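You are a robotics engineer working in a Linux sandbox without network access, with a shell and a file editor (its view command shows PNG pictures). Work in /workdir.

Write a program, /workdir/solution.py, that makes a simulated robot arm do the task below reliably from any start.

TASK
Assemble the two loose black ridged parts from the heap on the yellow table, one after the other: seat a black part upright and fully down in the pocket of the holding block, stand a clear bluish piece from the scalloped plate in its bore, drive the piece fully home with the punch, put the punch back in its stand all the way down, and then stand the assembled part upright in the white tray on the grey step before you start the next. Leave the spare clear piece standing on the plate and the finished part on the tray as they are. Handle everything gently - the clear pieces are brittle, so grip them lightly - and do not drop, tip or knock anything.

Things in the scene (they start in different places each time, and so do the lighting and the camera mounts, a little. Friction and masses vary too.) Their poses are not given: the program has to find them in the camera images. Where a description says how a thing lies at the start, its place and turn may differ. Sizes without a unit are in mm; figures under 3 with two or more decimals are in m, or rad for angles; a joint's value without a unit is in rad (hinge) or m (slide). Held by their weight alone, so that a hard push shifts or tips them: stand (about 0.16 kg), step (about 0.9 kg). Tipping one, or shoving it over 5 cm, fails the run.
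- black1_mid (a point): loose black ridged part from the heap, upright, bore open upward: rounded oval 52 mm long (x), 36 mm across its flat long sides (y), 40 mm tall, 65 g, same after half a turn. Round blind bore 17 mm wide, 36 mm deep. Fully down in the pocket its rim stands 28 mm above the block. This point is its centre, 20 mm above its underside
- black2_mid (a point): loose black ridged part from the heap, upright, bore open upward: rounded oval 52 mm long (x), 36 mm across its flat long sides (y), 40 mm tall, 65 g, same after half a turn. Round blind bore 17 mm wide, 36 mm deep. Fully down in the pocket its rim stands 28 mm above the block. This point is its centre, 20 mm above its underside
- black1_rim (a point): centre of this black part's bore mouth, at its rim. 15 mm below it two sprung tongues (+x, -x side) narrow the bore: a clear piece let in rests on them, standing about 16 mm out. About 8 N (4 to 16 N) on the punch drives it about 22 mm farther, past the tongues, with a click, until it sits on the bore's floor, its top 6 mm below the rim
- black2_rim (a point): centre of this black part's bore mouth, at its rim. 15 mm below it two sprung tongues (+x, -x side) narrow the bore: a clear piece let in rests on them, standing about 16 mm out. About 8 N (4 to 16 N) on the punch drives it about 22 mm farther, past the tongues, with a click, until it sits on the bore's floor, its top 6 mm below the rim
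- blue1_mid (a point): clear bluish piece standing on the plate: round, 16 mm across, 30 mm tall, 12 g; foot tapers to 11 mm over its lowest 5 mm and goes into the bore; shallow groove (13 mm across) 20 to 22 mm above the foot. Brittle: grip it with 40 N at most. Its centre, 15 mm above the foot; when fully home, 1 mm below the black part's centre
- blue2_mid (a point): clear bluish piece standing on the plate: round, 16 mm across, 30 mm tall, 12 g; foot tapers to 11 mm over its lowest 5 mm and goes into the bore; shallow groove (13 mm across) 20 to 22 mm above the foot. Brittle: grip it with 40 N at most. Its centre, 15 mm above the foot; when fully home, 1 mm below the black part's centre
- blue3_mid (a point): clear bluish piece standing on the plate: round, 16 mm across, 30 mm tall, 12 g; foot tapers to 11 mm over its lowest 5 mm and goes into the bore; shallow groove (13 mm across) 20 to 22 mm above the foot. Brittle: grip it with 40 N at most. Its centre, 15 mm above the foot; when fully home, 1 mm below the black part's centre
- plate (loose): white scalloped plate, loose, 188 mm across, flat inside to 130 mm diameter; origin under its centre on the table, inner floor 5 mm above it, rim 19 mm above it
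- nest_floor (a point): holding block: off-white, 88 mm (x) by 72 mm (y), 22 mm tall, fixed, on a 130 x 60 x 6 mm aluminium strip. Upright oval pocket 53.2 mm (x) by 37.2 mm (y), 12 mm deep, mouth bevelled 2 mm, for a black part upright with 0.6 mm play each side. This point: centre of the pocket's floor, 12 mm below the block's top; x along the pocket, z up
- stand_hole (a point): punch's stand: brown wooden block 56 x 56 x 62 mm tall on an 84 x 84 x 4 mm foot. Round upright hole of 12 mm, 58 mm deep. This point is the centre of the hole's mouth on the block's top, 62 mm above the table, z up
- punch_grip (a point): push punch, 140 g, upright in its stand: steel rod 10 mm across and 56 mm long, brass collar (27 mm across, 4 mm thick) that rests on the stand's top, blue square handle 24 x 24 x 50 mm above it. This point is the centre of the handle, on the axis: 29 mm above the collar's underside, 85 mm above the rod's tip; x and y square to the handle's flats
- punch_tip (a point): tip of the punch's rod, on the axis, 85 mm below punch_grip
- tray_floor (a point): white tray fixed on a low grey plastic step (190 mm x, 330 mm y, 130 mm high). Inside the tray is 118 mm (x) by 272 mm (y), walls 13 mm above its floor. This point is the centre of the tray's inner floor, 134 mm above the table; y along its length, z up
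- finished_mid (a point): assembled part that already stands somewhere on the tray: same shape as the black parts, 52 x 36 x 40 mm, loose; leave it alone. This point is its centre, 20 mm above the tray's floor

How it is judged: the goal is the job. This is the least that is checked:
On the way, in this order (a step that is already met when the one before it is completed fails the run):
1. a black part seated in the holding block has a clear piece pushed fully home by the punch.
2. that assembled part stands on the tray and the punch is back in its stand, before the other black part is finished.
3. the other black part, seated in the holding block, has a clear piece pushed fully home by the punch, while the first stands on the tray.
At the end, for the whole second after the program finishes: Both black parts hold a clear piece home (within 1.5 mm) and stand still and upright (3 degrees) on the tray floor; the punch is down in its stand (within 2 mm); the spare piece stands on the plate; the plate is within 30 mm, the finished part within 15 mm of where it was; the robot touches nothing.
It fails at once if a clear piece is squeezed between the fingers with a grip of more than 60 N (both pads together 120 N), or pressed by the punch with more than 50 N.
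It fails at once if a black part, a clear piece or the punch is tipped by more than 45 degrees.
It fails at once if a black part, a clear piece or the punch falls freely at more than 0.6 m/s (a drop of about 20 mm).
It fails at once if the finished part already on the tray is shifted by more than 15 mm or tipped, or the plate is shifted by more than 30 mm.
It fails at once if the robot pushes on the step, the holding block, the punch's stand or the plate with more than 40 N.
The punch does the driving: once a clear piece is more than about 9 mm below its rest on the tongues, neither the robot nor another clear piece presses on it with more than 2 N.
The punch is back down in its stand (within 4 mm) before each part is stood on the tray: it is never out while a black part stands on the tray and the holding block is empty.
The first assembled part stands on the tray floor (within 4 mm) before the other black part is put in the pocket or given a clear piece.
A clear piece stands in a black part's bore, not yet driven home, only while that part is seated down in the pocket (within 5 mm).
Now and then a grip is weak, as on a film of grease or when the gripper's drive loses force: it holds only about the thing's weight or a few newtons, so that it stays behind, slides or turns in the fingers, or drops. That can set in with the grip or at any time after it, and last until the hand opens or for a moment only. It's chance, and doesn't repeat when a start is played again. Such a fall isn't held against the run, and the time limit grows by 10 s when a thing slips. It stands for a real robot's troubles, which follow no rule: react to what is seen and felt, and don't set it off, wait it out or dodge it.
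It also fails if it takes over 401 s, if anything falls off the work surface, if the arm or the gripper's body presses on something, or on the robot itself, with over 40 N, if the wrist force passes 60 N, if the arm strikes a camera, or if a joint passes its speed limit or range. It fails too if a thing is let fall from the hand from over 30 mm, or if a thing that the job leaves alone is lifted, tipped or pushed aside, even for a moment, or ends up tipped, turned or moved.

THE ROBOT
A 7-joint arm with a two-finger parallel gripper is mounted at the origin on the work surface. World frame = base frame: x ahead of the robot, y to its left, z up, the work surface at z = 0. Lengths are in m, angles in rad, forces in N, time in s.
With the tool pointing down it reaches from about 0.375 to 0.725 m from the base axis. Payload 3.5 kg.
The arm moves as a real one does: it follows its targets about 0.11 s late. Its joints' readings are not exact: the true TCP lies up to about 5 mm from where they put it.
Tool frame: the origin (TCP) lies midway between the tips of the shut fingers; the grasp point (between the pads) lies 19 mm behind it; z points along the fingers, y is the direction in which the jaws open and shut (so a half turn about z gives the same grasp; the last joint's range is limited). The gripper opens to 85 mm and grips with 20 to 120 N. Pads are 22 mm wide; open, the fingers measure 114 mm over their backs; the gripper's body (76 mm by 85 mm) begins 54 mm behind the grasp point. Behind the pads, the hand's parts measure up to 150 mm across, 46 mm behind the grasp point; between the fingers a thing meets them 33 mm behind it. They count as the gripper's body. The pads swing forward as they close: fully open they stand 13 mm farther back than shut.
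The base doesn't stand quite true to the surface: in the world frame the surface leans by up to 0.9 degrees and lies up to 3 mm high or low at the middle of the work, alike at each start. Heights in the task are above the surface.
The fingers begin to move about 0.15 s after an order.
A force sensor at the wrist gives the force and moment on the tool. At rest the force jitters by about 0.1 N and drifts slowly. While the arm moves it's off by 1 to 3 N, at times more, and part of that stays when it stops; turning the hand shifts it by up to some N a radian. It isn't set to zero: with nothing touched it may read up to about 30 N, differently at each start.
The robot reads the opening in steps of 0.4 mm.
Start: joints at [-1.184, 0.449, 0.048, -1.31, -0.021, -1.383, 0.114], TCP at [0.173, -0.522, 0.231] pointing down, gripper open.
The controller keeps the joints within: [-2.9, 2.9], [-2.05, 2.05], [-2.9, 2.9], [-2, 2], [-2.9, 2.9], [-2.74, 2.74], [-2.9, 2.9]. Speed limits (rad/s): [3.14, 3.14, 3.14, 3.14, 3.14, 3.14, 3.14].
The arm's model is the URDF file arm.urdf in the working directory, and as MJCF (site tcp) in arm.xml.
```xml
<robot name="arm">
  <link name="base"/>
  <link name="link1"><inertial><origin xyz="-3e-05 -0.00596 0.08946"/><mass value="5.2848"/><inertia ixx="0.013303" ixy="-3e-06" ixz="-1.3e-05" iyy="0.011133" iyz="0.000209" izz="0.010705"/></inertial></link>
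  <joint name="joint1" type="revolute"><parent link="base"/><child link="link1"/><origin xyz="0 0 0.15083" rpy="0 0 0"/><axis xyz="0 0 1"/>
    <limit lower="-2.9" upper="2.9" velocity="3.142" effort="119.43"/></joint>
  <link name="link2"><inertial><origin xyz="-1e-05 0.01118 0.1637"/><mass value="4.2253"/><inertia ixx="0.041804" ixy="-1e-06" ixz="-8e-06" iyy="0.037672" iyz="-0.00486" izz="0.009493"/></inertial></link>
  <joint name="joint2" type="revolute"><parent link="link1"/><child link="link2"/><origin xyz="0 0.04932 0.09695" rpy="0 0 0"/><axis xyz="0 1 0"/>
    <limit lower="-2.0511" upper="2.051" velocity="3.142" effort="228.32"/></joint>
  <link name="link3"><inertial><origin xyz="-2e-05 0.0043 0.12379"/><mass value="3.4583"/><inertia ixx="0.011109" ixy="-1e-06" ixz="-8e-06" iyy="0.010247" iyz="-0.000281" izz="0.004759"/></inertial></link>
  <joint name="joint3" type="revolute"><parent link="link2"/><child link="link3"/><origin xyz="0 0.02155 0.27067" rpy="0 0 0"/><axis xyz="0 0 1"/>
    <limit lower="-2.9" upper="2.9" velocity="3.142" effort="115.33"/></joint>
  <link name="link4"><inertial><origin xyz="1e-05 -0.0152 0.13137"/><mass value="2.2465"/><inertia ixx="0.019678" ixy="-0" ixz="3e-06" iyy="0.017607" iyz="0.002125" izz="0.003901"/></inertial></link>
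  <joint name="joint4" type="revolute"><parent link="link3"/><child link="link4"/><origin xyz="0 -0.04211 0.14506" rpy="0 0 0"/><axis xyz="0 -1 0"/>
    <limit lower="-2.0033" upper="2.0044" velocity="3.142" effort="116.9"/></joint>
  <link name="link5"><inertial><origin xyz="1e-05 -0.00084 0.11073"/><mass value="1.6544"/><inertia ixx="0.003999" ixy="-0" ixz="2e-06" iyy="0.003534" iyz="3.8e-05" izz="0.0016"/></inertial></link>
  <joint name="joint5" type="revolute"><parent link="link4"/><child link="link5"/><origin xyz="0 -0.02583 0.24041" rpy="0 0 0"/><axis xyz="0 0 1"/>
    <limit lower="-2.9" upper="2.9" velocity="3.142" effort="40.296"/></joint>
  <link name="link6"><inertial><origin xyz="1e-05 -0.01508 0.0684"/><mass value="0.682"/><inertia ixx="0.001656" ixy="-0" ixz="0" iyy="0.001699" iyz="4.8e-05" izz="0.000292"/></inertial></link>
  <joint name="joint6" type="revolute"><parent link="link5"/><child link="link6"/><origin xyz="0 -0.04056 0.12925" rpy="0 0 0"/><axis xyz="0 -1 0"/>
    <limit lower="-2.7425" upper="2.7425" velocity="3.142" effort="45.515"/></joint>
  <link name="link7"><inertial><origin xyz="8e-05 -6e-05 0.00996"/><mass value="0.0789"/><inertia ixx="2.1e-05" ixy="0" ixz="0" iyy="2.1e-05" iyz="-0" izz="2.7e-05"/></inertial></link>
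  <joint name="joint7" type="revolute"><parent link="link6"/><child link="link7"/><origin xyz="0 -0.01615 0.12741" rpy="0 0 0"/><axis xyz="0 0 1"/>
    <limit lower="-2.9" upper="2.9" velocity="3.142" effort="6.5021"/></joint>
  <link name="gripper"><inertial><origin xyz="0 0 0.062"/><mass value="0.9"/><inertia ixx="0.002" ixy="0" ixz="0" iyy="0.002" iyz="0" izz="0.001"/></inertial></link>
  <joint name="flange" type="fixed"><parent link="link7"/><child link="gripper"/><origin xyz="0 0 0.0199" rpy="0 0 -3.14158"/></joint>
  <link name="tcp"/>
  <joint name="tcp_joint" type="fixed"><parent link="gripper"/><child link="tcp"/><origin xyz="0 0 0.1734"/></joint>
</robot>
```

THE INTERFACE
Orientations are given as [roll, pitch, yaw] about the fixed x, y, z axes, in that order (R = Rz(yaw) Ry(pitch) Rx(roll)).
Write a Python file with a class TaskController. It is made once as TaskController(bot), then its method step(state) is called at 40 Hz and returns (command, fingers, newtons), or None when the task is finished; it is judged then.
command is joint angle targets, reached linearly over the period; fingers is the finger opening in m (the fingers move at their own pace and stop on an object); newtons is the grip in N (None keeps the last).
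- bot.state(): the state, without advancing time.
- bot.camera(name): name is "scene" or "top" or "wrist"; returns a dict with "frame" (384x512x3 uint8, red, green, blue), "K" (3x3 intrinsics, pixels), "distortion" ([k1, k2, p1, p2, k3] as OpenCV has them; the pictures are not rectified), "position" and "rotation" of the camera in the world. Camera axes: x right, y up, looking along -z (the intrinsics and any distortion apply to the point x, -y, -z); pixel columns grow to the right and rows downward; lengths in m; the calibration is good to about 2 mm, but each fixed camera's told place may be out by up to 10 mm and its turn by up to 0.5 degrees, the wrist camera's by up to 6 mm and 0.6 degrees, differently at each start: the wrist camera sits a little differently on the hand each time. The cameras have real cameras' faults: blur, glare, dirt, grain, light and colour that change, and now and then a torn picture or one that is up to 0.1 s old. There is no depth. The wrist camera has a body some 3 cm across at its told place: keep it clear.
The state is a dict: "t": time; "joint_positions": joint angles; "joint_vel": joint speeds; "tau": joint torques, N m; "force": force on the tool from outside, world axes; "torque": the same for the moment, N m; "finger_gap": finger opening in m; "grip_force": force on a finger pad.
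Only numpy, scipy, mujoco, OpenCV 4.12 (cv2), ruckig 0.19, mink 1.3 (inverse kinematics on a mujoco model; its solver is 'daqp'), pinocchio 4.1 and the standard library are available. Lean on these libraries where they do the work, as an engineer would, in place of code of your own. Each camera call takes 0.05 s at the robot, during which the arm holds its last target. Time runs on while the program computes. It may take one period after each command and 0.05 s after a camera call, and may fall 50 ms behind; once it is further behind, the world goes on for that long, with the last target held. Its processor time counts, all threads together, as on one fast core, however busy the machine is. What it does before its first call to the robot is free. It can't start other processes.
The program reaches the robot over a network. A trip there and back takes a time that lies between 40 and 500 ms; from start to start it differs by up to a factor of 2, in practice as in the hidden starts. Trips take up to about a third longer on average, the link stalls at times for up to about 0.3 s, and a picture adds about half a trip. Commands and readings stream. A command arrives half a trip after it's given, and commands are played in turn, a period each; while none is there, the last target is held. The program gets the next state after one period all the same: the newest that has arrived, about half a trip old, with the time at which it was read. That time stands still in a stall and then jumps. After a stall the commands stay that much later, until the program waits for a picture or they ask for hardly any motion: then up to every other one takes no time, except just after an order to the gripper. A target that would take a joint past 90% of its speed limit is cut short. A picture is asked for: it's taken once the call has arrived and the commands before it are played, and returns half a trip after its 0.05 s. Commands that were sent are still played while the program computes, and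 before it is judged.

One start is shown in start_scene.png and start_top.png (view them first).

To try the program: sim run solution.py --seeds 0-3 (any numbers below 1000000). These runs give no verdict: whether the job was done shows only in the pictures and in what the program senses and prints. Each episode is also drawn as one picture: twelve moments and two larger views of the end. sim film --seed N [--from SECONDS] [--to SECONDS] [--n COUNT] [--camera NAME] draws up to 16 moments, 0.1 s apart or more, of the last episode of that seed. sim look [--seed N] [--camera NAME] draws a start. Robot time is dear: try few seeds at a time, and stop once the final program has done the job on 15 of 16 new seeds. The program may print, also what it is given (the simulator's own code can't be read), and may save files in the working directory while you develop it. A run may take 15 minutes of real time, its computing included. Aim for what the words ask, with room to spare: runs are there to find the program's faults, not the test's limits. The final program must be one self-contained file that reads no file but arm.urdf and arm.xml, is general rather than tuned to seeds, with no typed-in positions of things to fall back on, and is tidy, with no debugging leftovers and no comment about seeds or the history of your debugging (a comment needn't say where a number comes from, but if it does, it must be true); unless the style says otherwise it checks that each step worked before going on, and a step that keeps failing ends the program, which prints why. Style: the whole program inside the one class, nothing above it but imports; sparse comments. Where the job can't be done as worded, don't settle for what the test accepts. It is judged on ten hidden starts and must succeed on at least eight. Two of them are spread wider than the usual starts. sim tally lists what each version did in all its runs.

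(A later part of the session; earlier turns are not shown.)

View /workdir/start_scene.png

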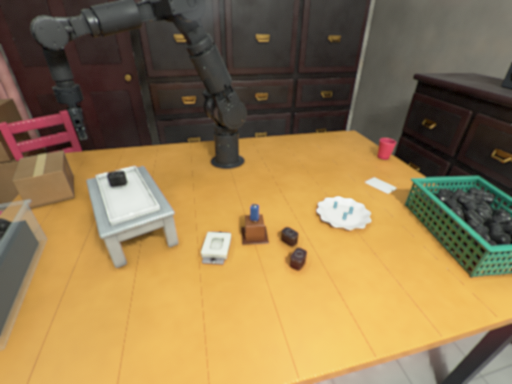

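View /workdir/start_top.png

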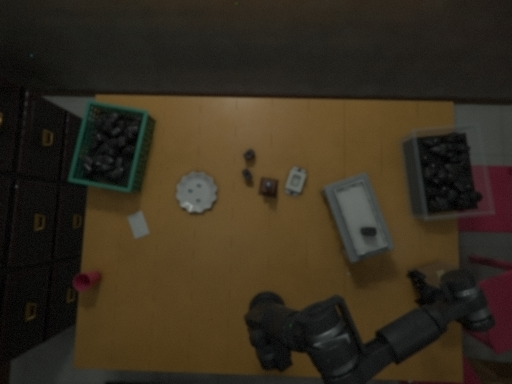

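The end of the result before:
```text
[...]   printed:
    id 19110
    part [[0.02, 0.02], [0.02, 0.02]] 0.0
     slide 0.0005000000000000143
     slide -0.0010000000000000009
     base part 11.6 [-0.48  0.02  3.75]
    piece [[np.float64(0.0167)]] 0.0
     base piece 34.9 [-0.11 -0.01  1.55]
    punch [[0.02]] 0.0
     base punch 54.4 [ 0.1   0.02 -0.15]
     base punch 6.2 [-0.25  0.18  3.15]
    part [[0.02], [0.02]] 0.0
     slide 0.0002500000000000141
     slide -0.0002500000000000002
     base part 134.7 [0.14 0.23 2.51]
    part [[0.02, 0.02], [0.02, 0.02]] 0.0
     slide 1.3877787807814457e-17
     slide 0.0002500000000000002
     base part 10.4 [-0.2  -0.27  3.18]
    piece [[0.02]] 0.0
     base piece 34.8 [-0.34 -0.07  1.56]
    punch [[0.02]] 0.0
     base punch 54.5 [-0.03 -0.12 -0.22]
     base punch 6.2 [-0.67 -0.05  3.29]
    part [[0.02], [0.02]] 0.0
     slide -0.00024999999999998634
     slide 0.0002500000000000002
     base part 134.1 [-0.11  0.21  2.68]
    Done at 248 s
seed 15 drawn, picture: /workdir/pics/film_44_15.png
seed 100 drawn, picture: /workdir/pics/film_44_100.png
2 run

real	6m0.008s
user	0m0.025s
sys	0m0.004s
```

```bash
cd /workdir; md5sum solution.py; sim run solution.py --seeds 200-203 | tee dev/f1.txt; sim run solution.py --seeds 204-207 | tee dev/f2.txt
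cat > dev/ends.py <<'E'
import sys,re,cv2,numpy as np
ims=[]
for f in sys.argv[1:]:
    for s,p in re.findall(r'seed (\d+) drawn, picture: (\S+)',open(f).read()):
        im=cv2.imread(p)[675:]; im=cv2.resize(im,None,fx=.82,fy=.82,interpolation=cv2.INTER_AREA); cv2.putText(im,s,(10,50),0,1,(0,255,0),2); ims.append(im)
cv2.imwrite('m.png',np.vstack([np.hstack(ims[i:i+2]) for i in range(0,len(ims),2)]))
E
python dev/ends.py dev/f1.txt dev/f2.txt
```

View /workdir/m.png

```text
32295c6052b98bc63ddd5727d0917b35  solution.py
seed 200: ran (233.42 s, 3.51 s of it while the program computed)
  peaks (forces smoothed over 0.04 s; joint_speed as a share of its limit): {'wrist_N': 25.36, 'joint_speed': 0.81}
  printed:
    Done at 232 s
seed 201: ran (245.89 s, 3.09 s of it while the program computed)
  peaks (forces smoothed over 0.04 s; joint_speed as a share of its limit): {'wrist_N': 25.27, 'joint_speed': 0.72}
  printed:
    Done at 244 s
seed 202: ran (263.1 s, 3.57 s of it while the program computed)
  peaks (forces smoothed over 0.04 s; joint_speed as a share of its limit): {'wrist_N': 23.72, 'joint_speed': 0.78}
  printed:
    63 s: the grip on the piece did not hold
    69 s: the grip on the piece did not hold
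    179 s: the grip on the piece did not hold
    Done at 262 s
seed 203: ran (238.97 s, 3.57 s of it while the program computed)
  peaks (forces smoothed over 0.04 s; joint_speed as a share of its limit): {'wrist_N': 22.22, 'joint_speed': 0.71}
  printed:
    Done at 237 s
seed 200 drawn, picture: /workdir/pics/film_48_200.png
seed 201 drawn, picture: /workdir/pics/film_48_201.png
seed 202 drawn, picture: /workdir/pics/film_48_202.png
seed 203 drawn, picture: /workdir/pics/film_48_203.png
4 run
seed 204: ran (275.29 s, 3.88 s of it while the program computed)
  peaks (forces smoothed over 0.04 s; joint_speed as a share of its limit): {'wrist_N': 25.56, 'joint_speed': 0.78}
  printed:
    50 s: the grip on the part did not hold
    77 s: the grip on the piece did not hold
    172 s: the grip on the part did not hold
    Done at 274 s
seed 205: ran (236.49 s, 3.31 s of it while the program computed)
  peaks (forces smoothed over 0.04 s; joint_speed as a share of its limit): {'wrist_N': 25.42, 'joint_speed': 0.73}
  printed:
    Done at 235 s
seed 206: ran (235.07 s, 3.23 s of it while the program computed)
  peaks (forces smoothed over 0.04 s; joint_speed as a share of its limit): {'wrist_N': 23.55, 'joint_speed': 0.71}
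  printed:
    Done at 234 s
seed 207: ran (238.12 s, 3.65 s of it while the program computed)
  peaks (forces smoothed over 0.04 s; joint_speed as a share of its limit): {'wrist_N': 21.83, 'joint_speed': 0.68}
  printed:
    217 s: the grip on the part did not hold
    Done at 237 s
seed 204 drawn, picture: /workdir/pics/film_52_204.png
seed 205 drawn, picture: /workdir/pics/film_52_205.png
seed 206 drawn, picture: /workdir/pics/film_52_206.png
seed 207 drawn, picture: /workdir/pics/film_52_207.png
4 run
```

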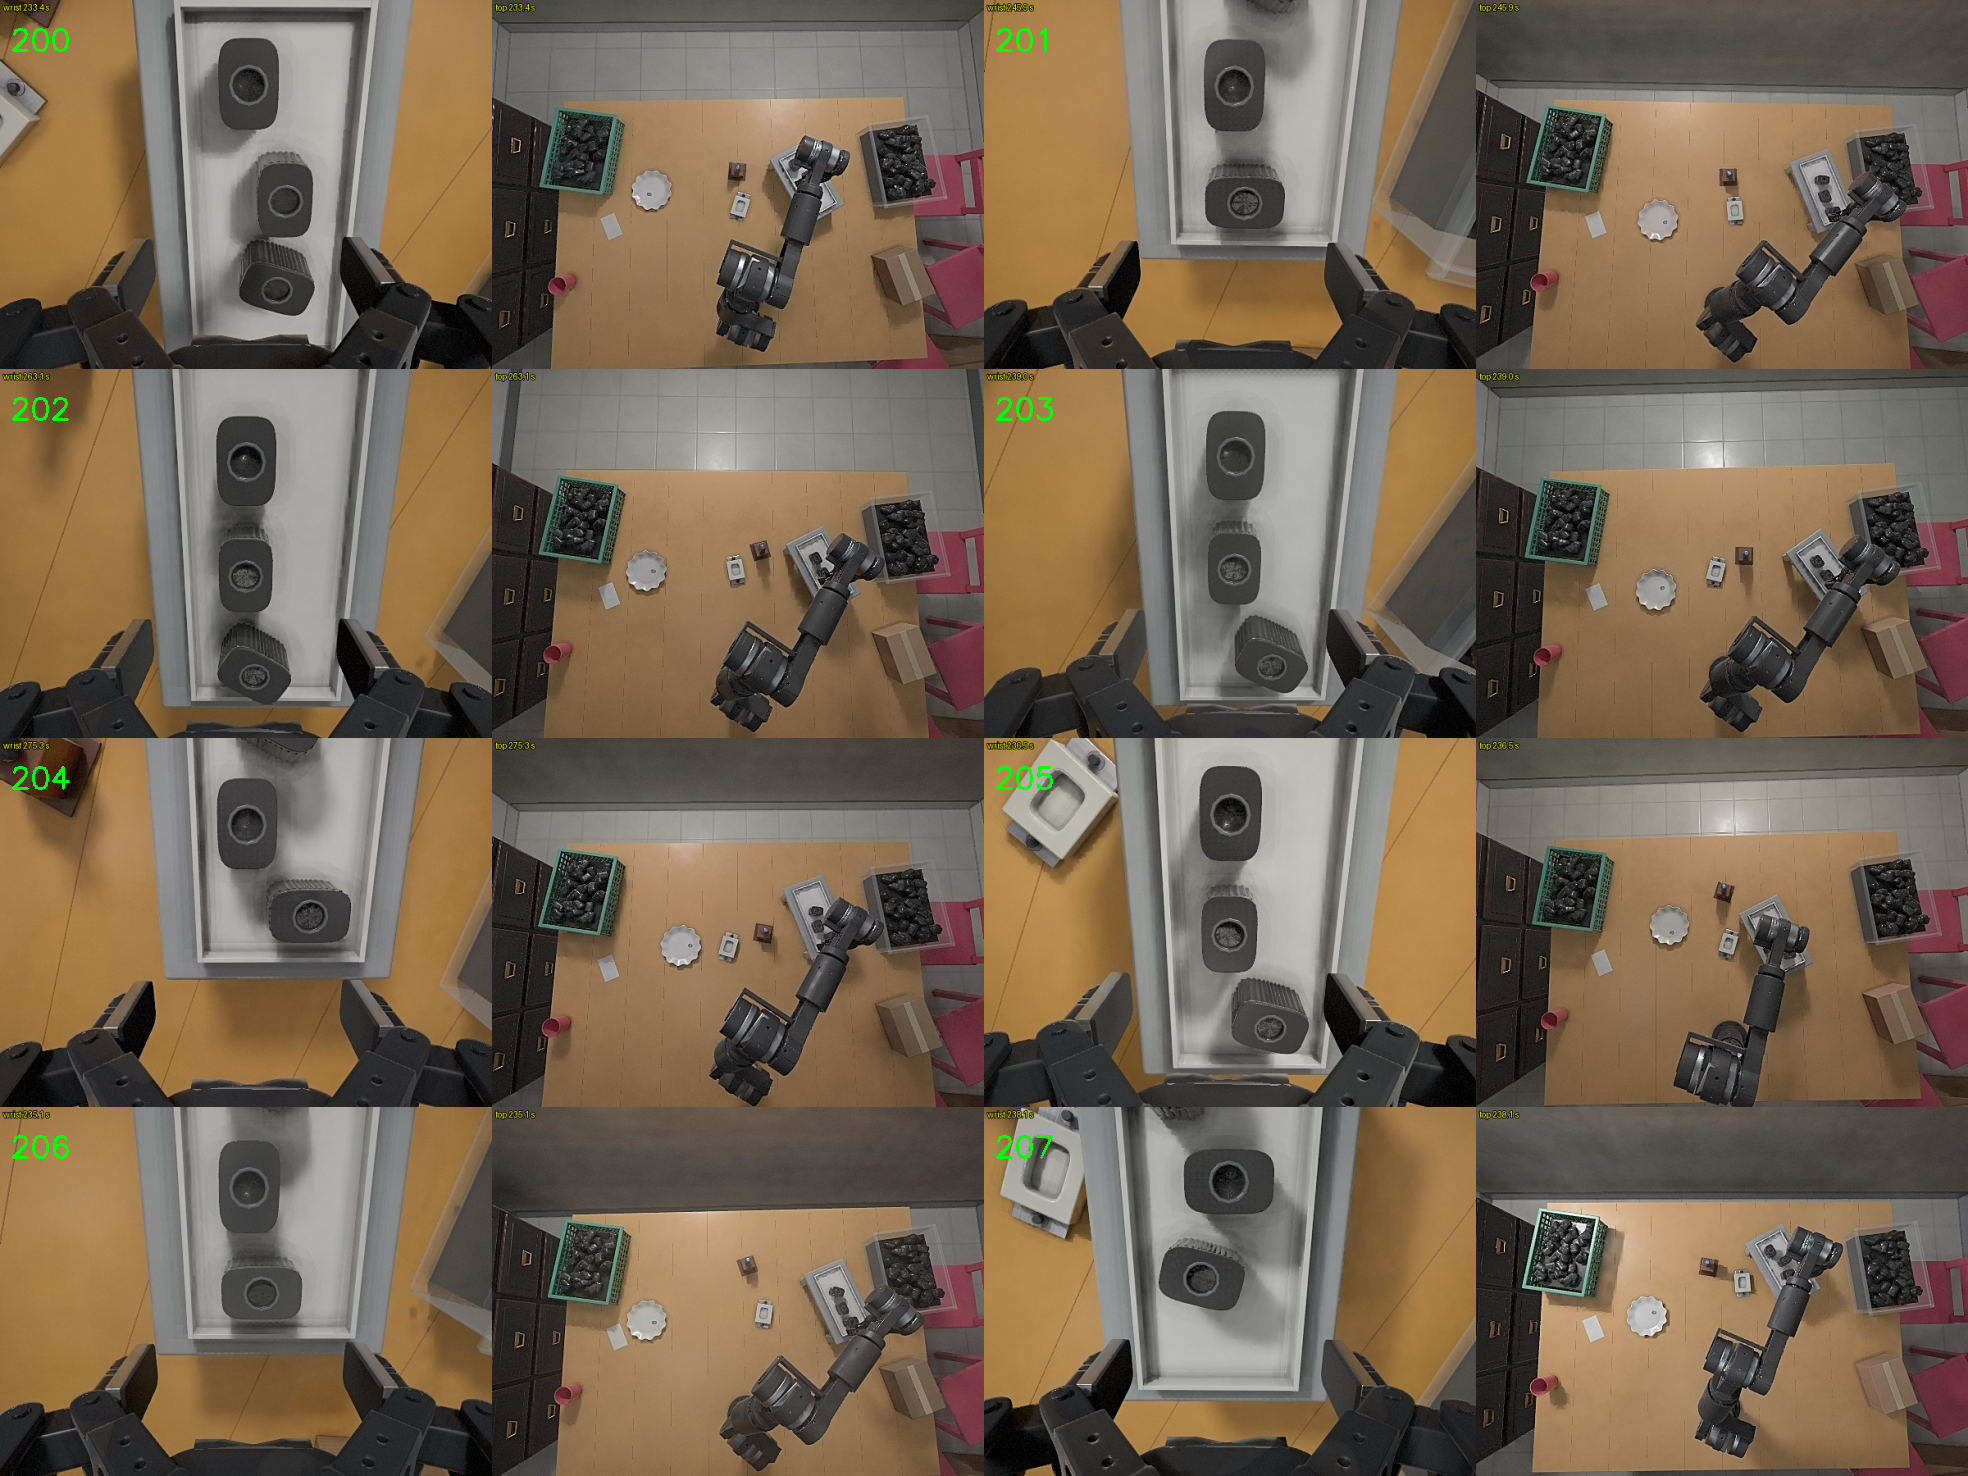

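```bash
cd /workdir; sim run solution.py --seeds 208-211 | tee dev/f3.txt; sim run solution.py --seeds 212-215 | tee dev/f4.txt; python dev/ends.py dev/f3.txt dev/f4.txt
```

View /workdir/m.png

```text
seed 208: ran (247.0 s, 3.18 s of it while the program computed)
  peaks (forces smoothed over 0.04 s; joint_speed as a share of its limit): {'wrist_N': 21.98, 'joint_speed': 0.66}
  printed:
    Done at 246 s
seed 209: ran (217.89 s, 3.28 s of it while the program computed)
  peaks (forces smoothed over 0.04 s; joint_speed as a share of its limit): {'wrist_N': 24.18, 'joint_speed': 0.72}
  printed:
    Done at 216 s
seed 210: ran (244.65 s, 3.51 s of it while the program computed)
  peaks (forces smoothed over 0.04 s; joint_speed as a share of its limit): {'wrist_N': 23.41, 'joint_speed': 0.74}
  printed:
    42 s: the grip on the part did not hold
    Done at 243 s
seed 211: ran (250.52 s, 3.93 s of it while the program computed)
  peaks (forces smoothed over 0.04 s; joint_speed as a share of its limit): {'wrist_N': 22.62, 'joint_speed': 0.71}
  printed:
    141 s: the grip on the part did not hold
    148 s: the grip on the part did not hold
    173 s: the grip on the piece did not hold
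    Done at 249 s
seed 208 drawn, picture: /workdir/pics/film_56_208.png
seed 209 drawn, picture: /workdir/pics/film_56_209.png
seed 210 drawn, picture: /workdir/pics/film_56_210.png
seed 211 drawn, picture: /workdir/pics/film_56_211.png
4 run
seed 212: ran (242.72 s, 3.87 s of it while the program computed)
  peaks (forces smoothed over 0.04 s; joint_speed as a share of its limit): {'wrist_N': 24.36, 'joint_speed': 0.82}
  printed:
    Done at 241 s
seed 213: ran (239.95 s, 3.35 s of it while the program computed)
  peaks (forces smoothed over 0.04 s; joint_speed as a share of its limit): {'wrist_N': 23.18, 'joint_speed': 0.7}
  printed:
    159 s: the grip on the piece did not hold
    222 s: the grip on the part did not hold
    Done at 238 s
seed 214: ran (67.59 s, 6.21 s of it while the program computed)
  peaks (forces smoothed over 0.04 s; joint_speed as a share of its limit): {'wrist_N': 5.35, 'joint_speed': 0.24}
  printed:
    12 s: fewer than three pieces found on the plate
    26 s: fewer than three pieces found on the plate
    39 s: fewer than three pieces found on the plate
    53 s: fewer than three pieces found on the plate
    66 s: fewer than three pieces found on the plate
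    Stopped at 66 s: the step 'explore' keeps failing
seed 215: ran (254.89 s, 3.84 s of it while the program computed)
  peaks (forces smoothed over 0.04 s; joint_speed as a share of its limit): {'wrist_N': 21.76, 'joint_speed': 0.75}
  printed:
    Done at 253 s
seed 212 drawn, picture: /workdir/pics/film_60_212.png
seed 213 drawn, picture: /workdir/pics/film_60_213.png
seed 214 drawn, picture: /workdir/pics/film_60_214.png
seed 215 drawn, picture: /workdir/pics/film_60_215.png
4 run
```

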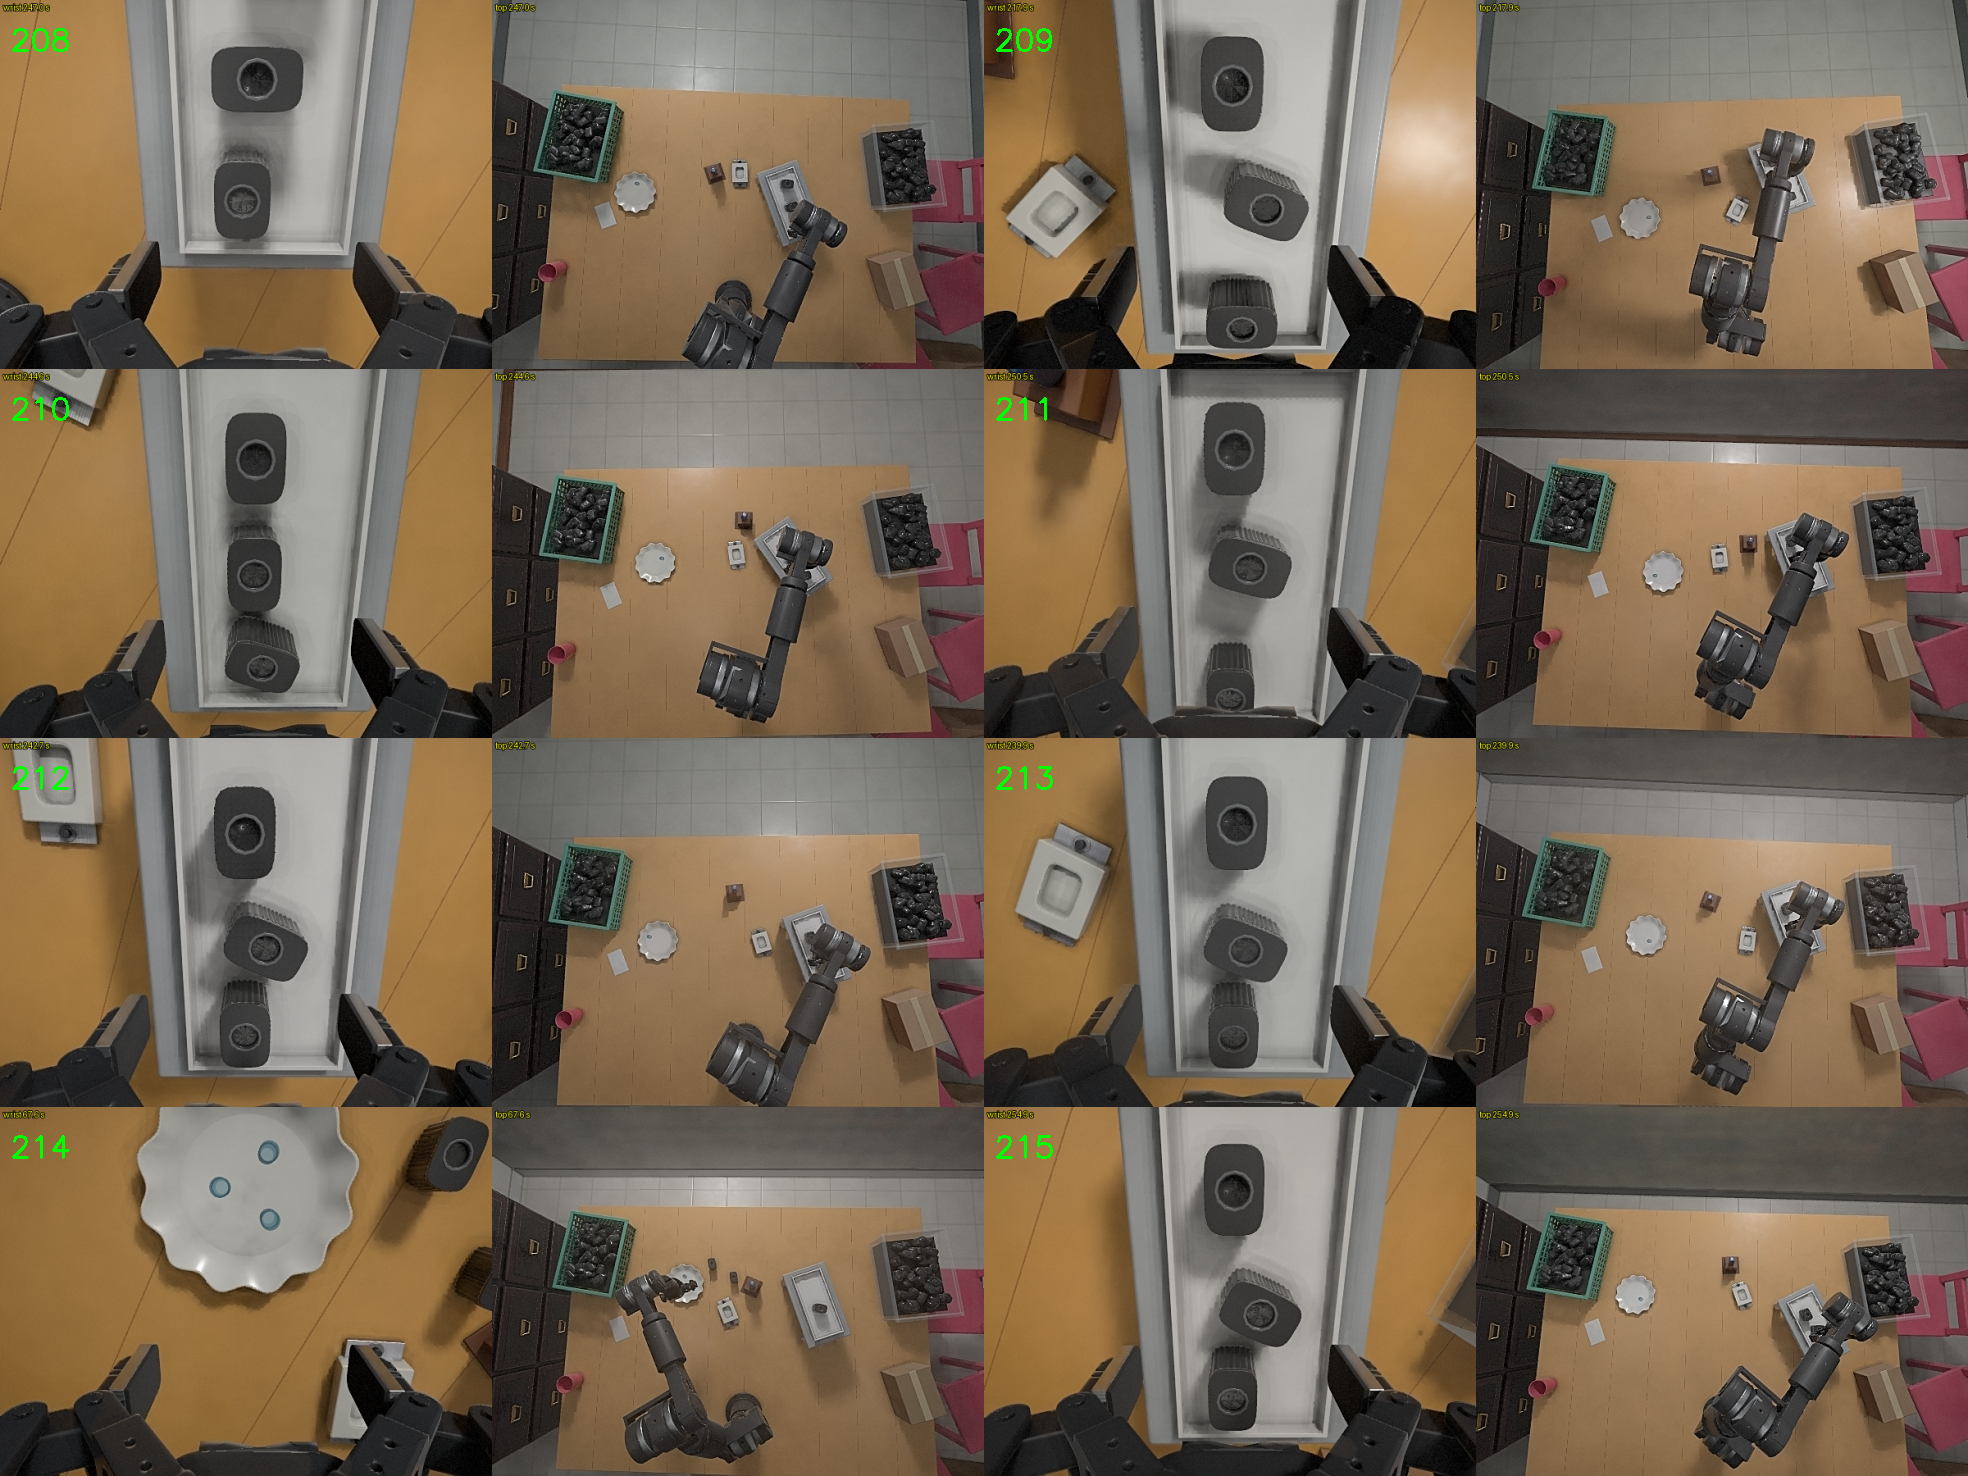

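```bash
cd /workdir; f=$(sim look --seed 214 --camera wrist | sed 's/picture: //'); g=$(sim look --seed 0 --camera wrist | sed 's/picture: //'); python -c "
import cv2,numpy as np
a,b=cv2.imread('$f'),cv2.imread('$g'); print(np.median(a[:240],(0,1)),np.median(b[:240],(0,1))); cv2.imwrite('m.png',np.hstack([a,b]))"; md5sum solution.py; sim tally solution.py; grep -n "trace\|seed\|open(" solution.py
```

View /workdir/m.png

```text
[129. 242. 255.] [120. 221. 255.]
32295c6052b98bc63ddd5727d0917b35  solution.py
version 1, dev/p0.py: 2 runs, on seeds 0-1; peak wrist force 0 N, highest fall 0 mm, largest shift of a thing to be left alone 0 mm
version 2, dev/p1.py: 6 runs, on seeds 0-5; peak wrist force 4 N, highest fall 0 mm, largest shift of a thing to be left alone 0 mm
version 3, dev/p2.py: 3 runs, on seeds 0-2; peak wrist force 16 N, highest fall 0 mm, largest shift of a thing to be left alone 0 mm
version 4, dev/dbg.py: 1 runs, on seeds 2; peak wrist force 24 N, highest fall 1 mm, largest shift of a thing to be left alone 0 mm
version 5, dev/dbg.py: 4 runs, on seeds 0-1,3-4; peak wrist force 26 N, highest fall 1 mm, largest shift of a thing to be left alone 0 mm
version 6, dev/dbg.py: 4 runs, on seeds 4-7; peak wrist force 24 N, highest fall 1 mm, largest shift of a thing to be left alone 0 mm
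version 7, dev/dbg2.py: 12 runs, on seeds 8-19; peak wrist force 7 N, highest fall 0 mm, largest shift of a thing to be left alone 0 mm
version 8, dev/dbg.py: 4 runs, on seeds 9,12,15,17; peak wrist force 25 N, highest fall 1 mm, largest shift of a thing to be left alone 0 mm
version 9, dev/dbg3.py: 2 runs, on seeds 8,19; peak wrist force 26 N, highest fall 1 mm, largest shift of a thing to be left alone 0 mm
version 10, solution.py: 4 runs, on seeds 100-103; peak wrist force 23 N, highest fall 1 mm, largest shift of a thing to be left alone 0 mm
version 11, dev/dbg3.py: 2 runs, on seeds 15,100; peak wrist force 26 N, highest fall 1 mm, largest shift of a thing to be left alone 0 mm
version 12, solution.py as it stands: 16 runs, on seeds 200-215; peak wrist force 26 N, highest fall 1 mm, largest shift of a thing to be left alone 0 mm
```

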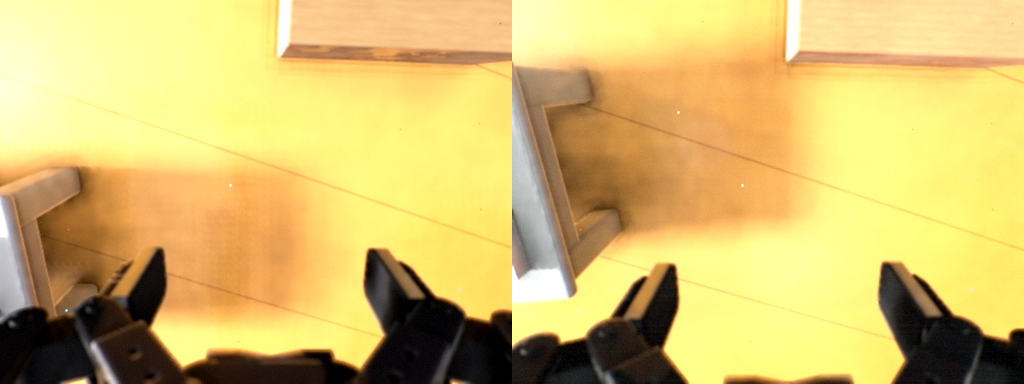

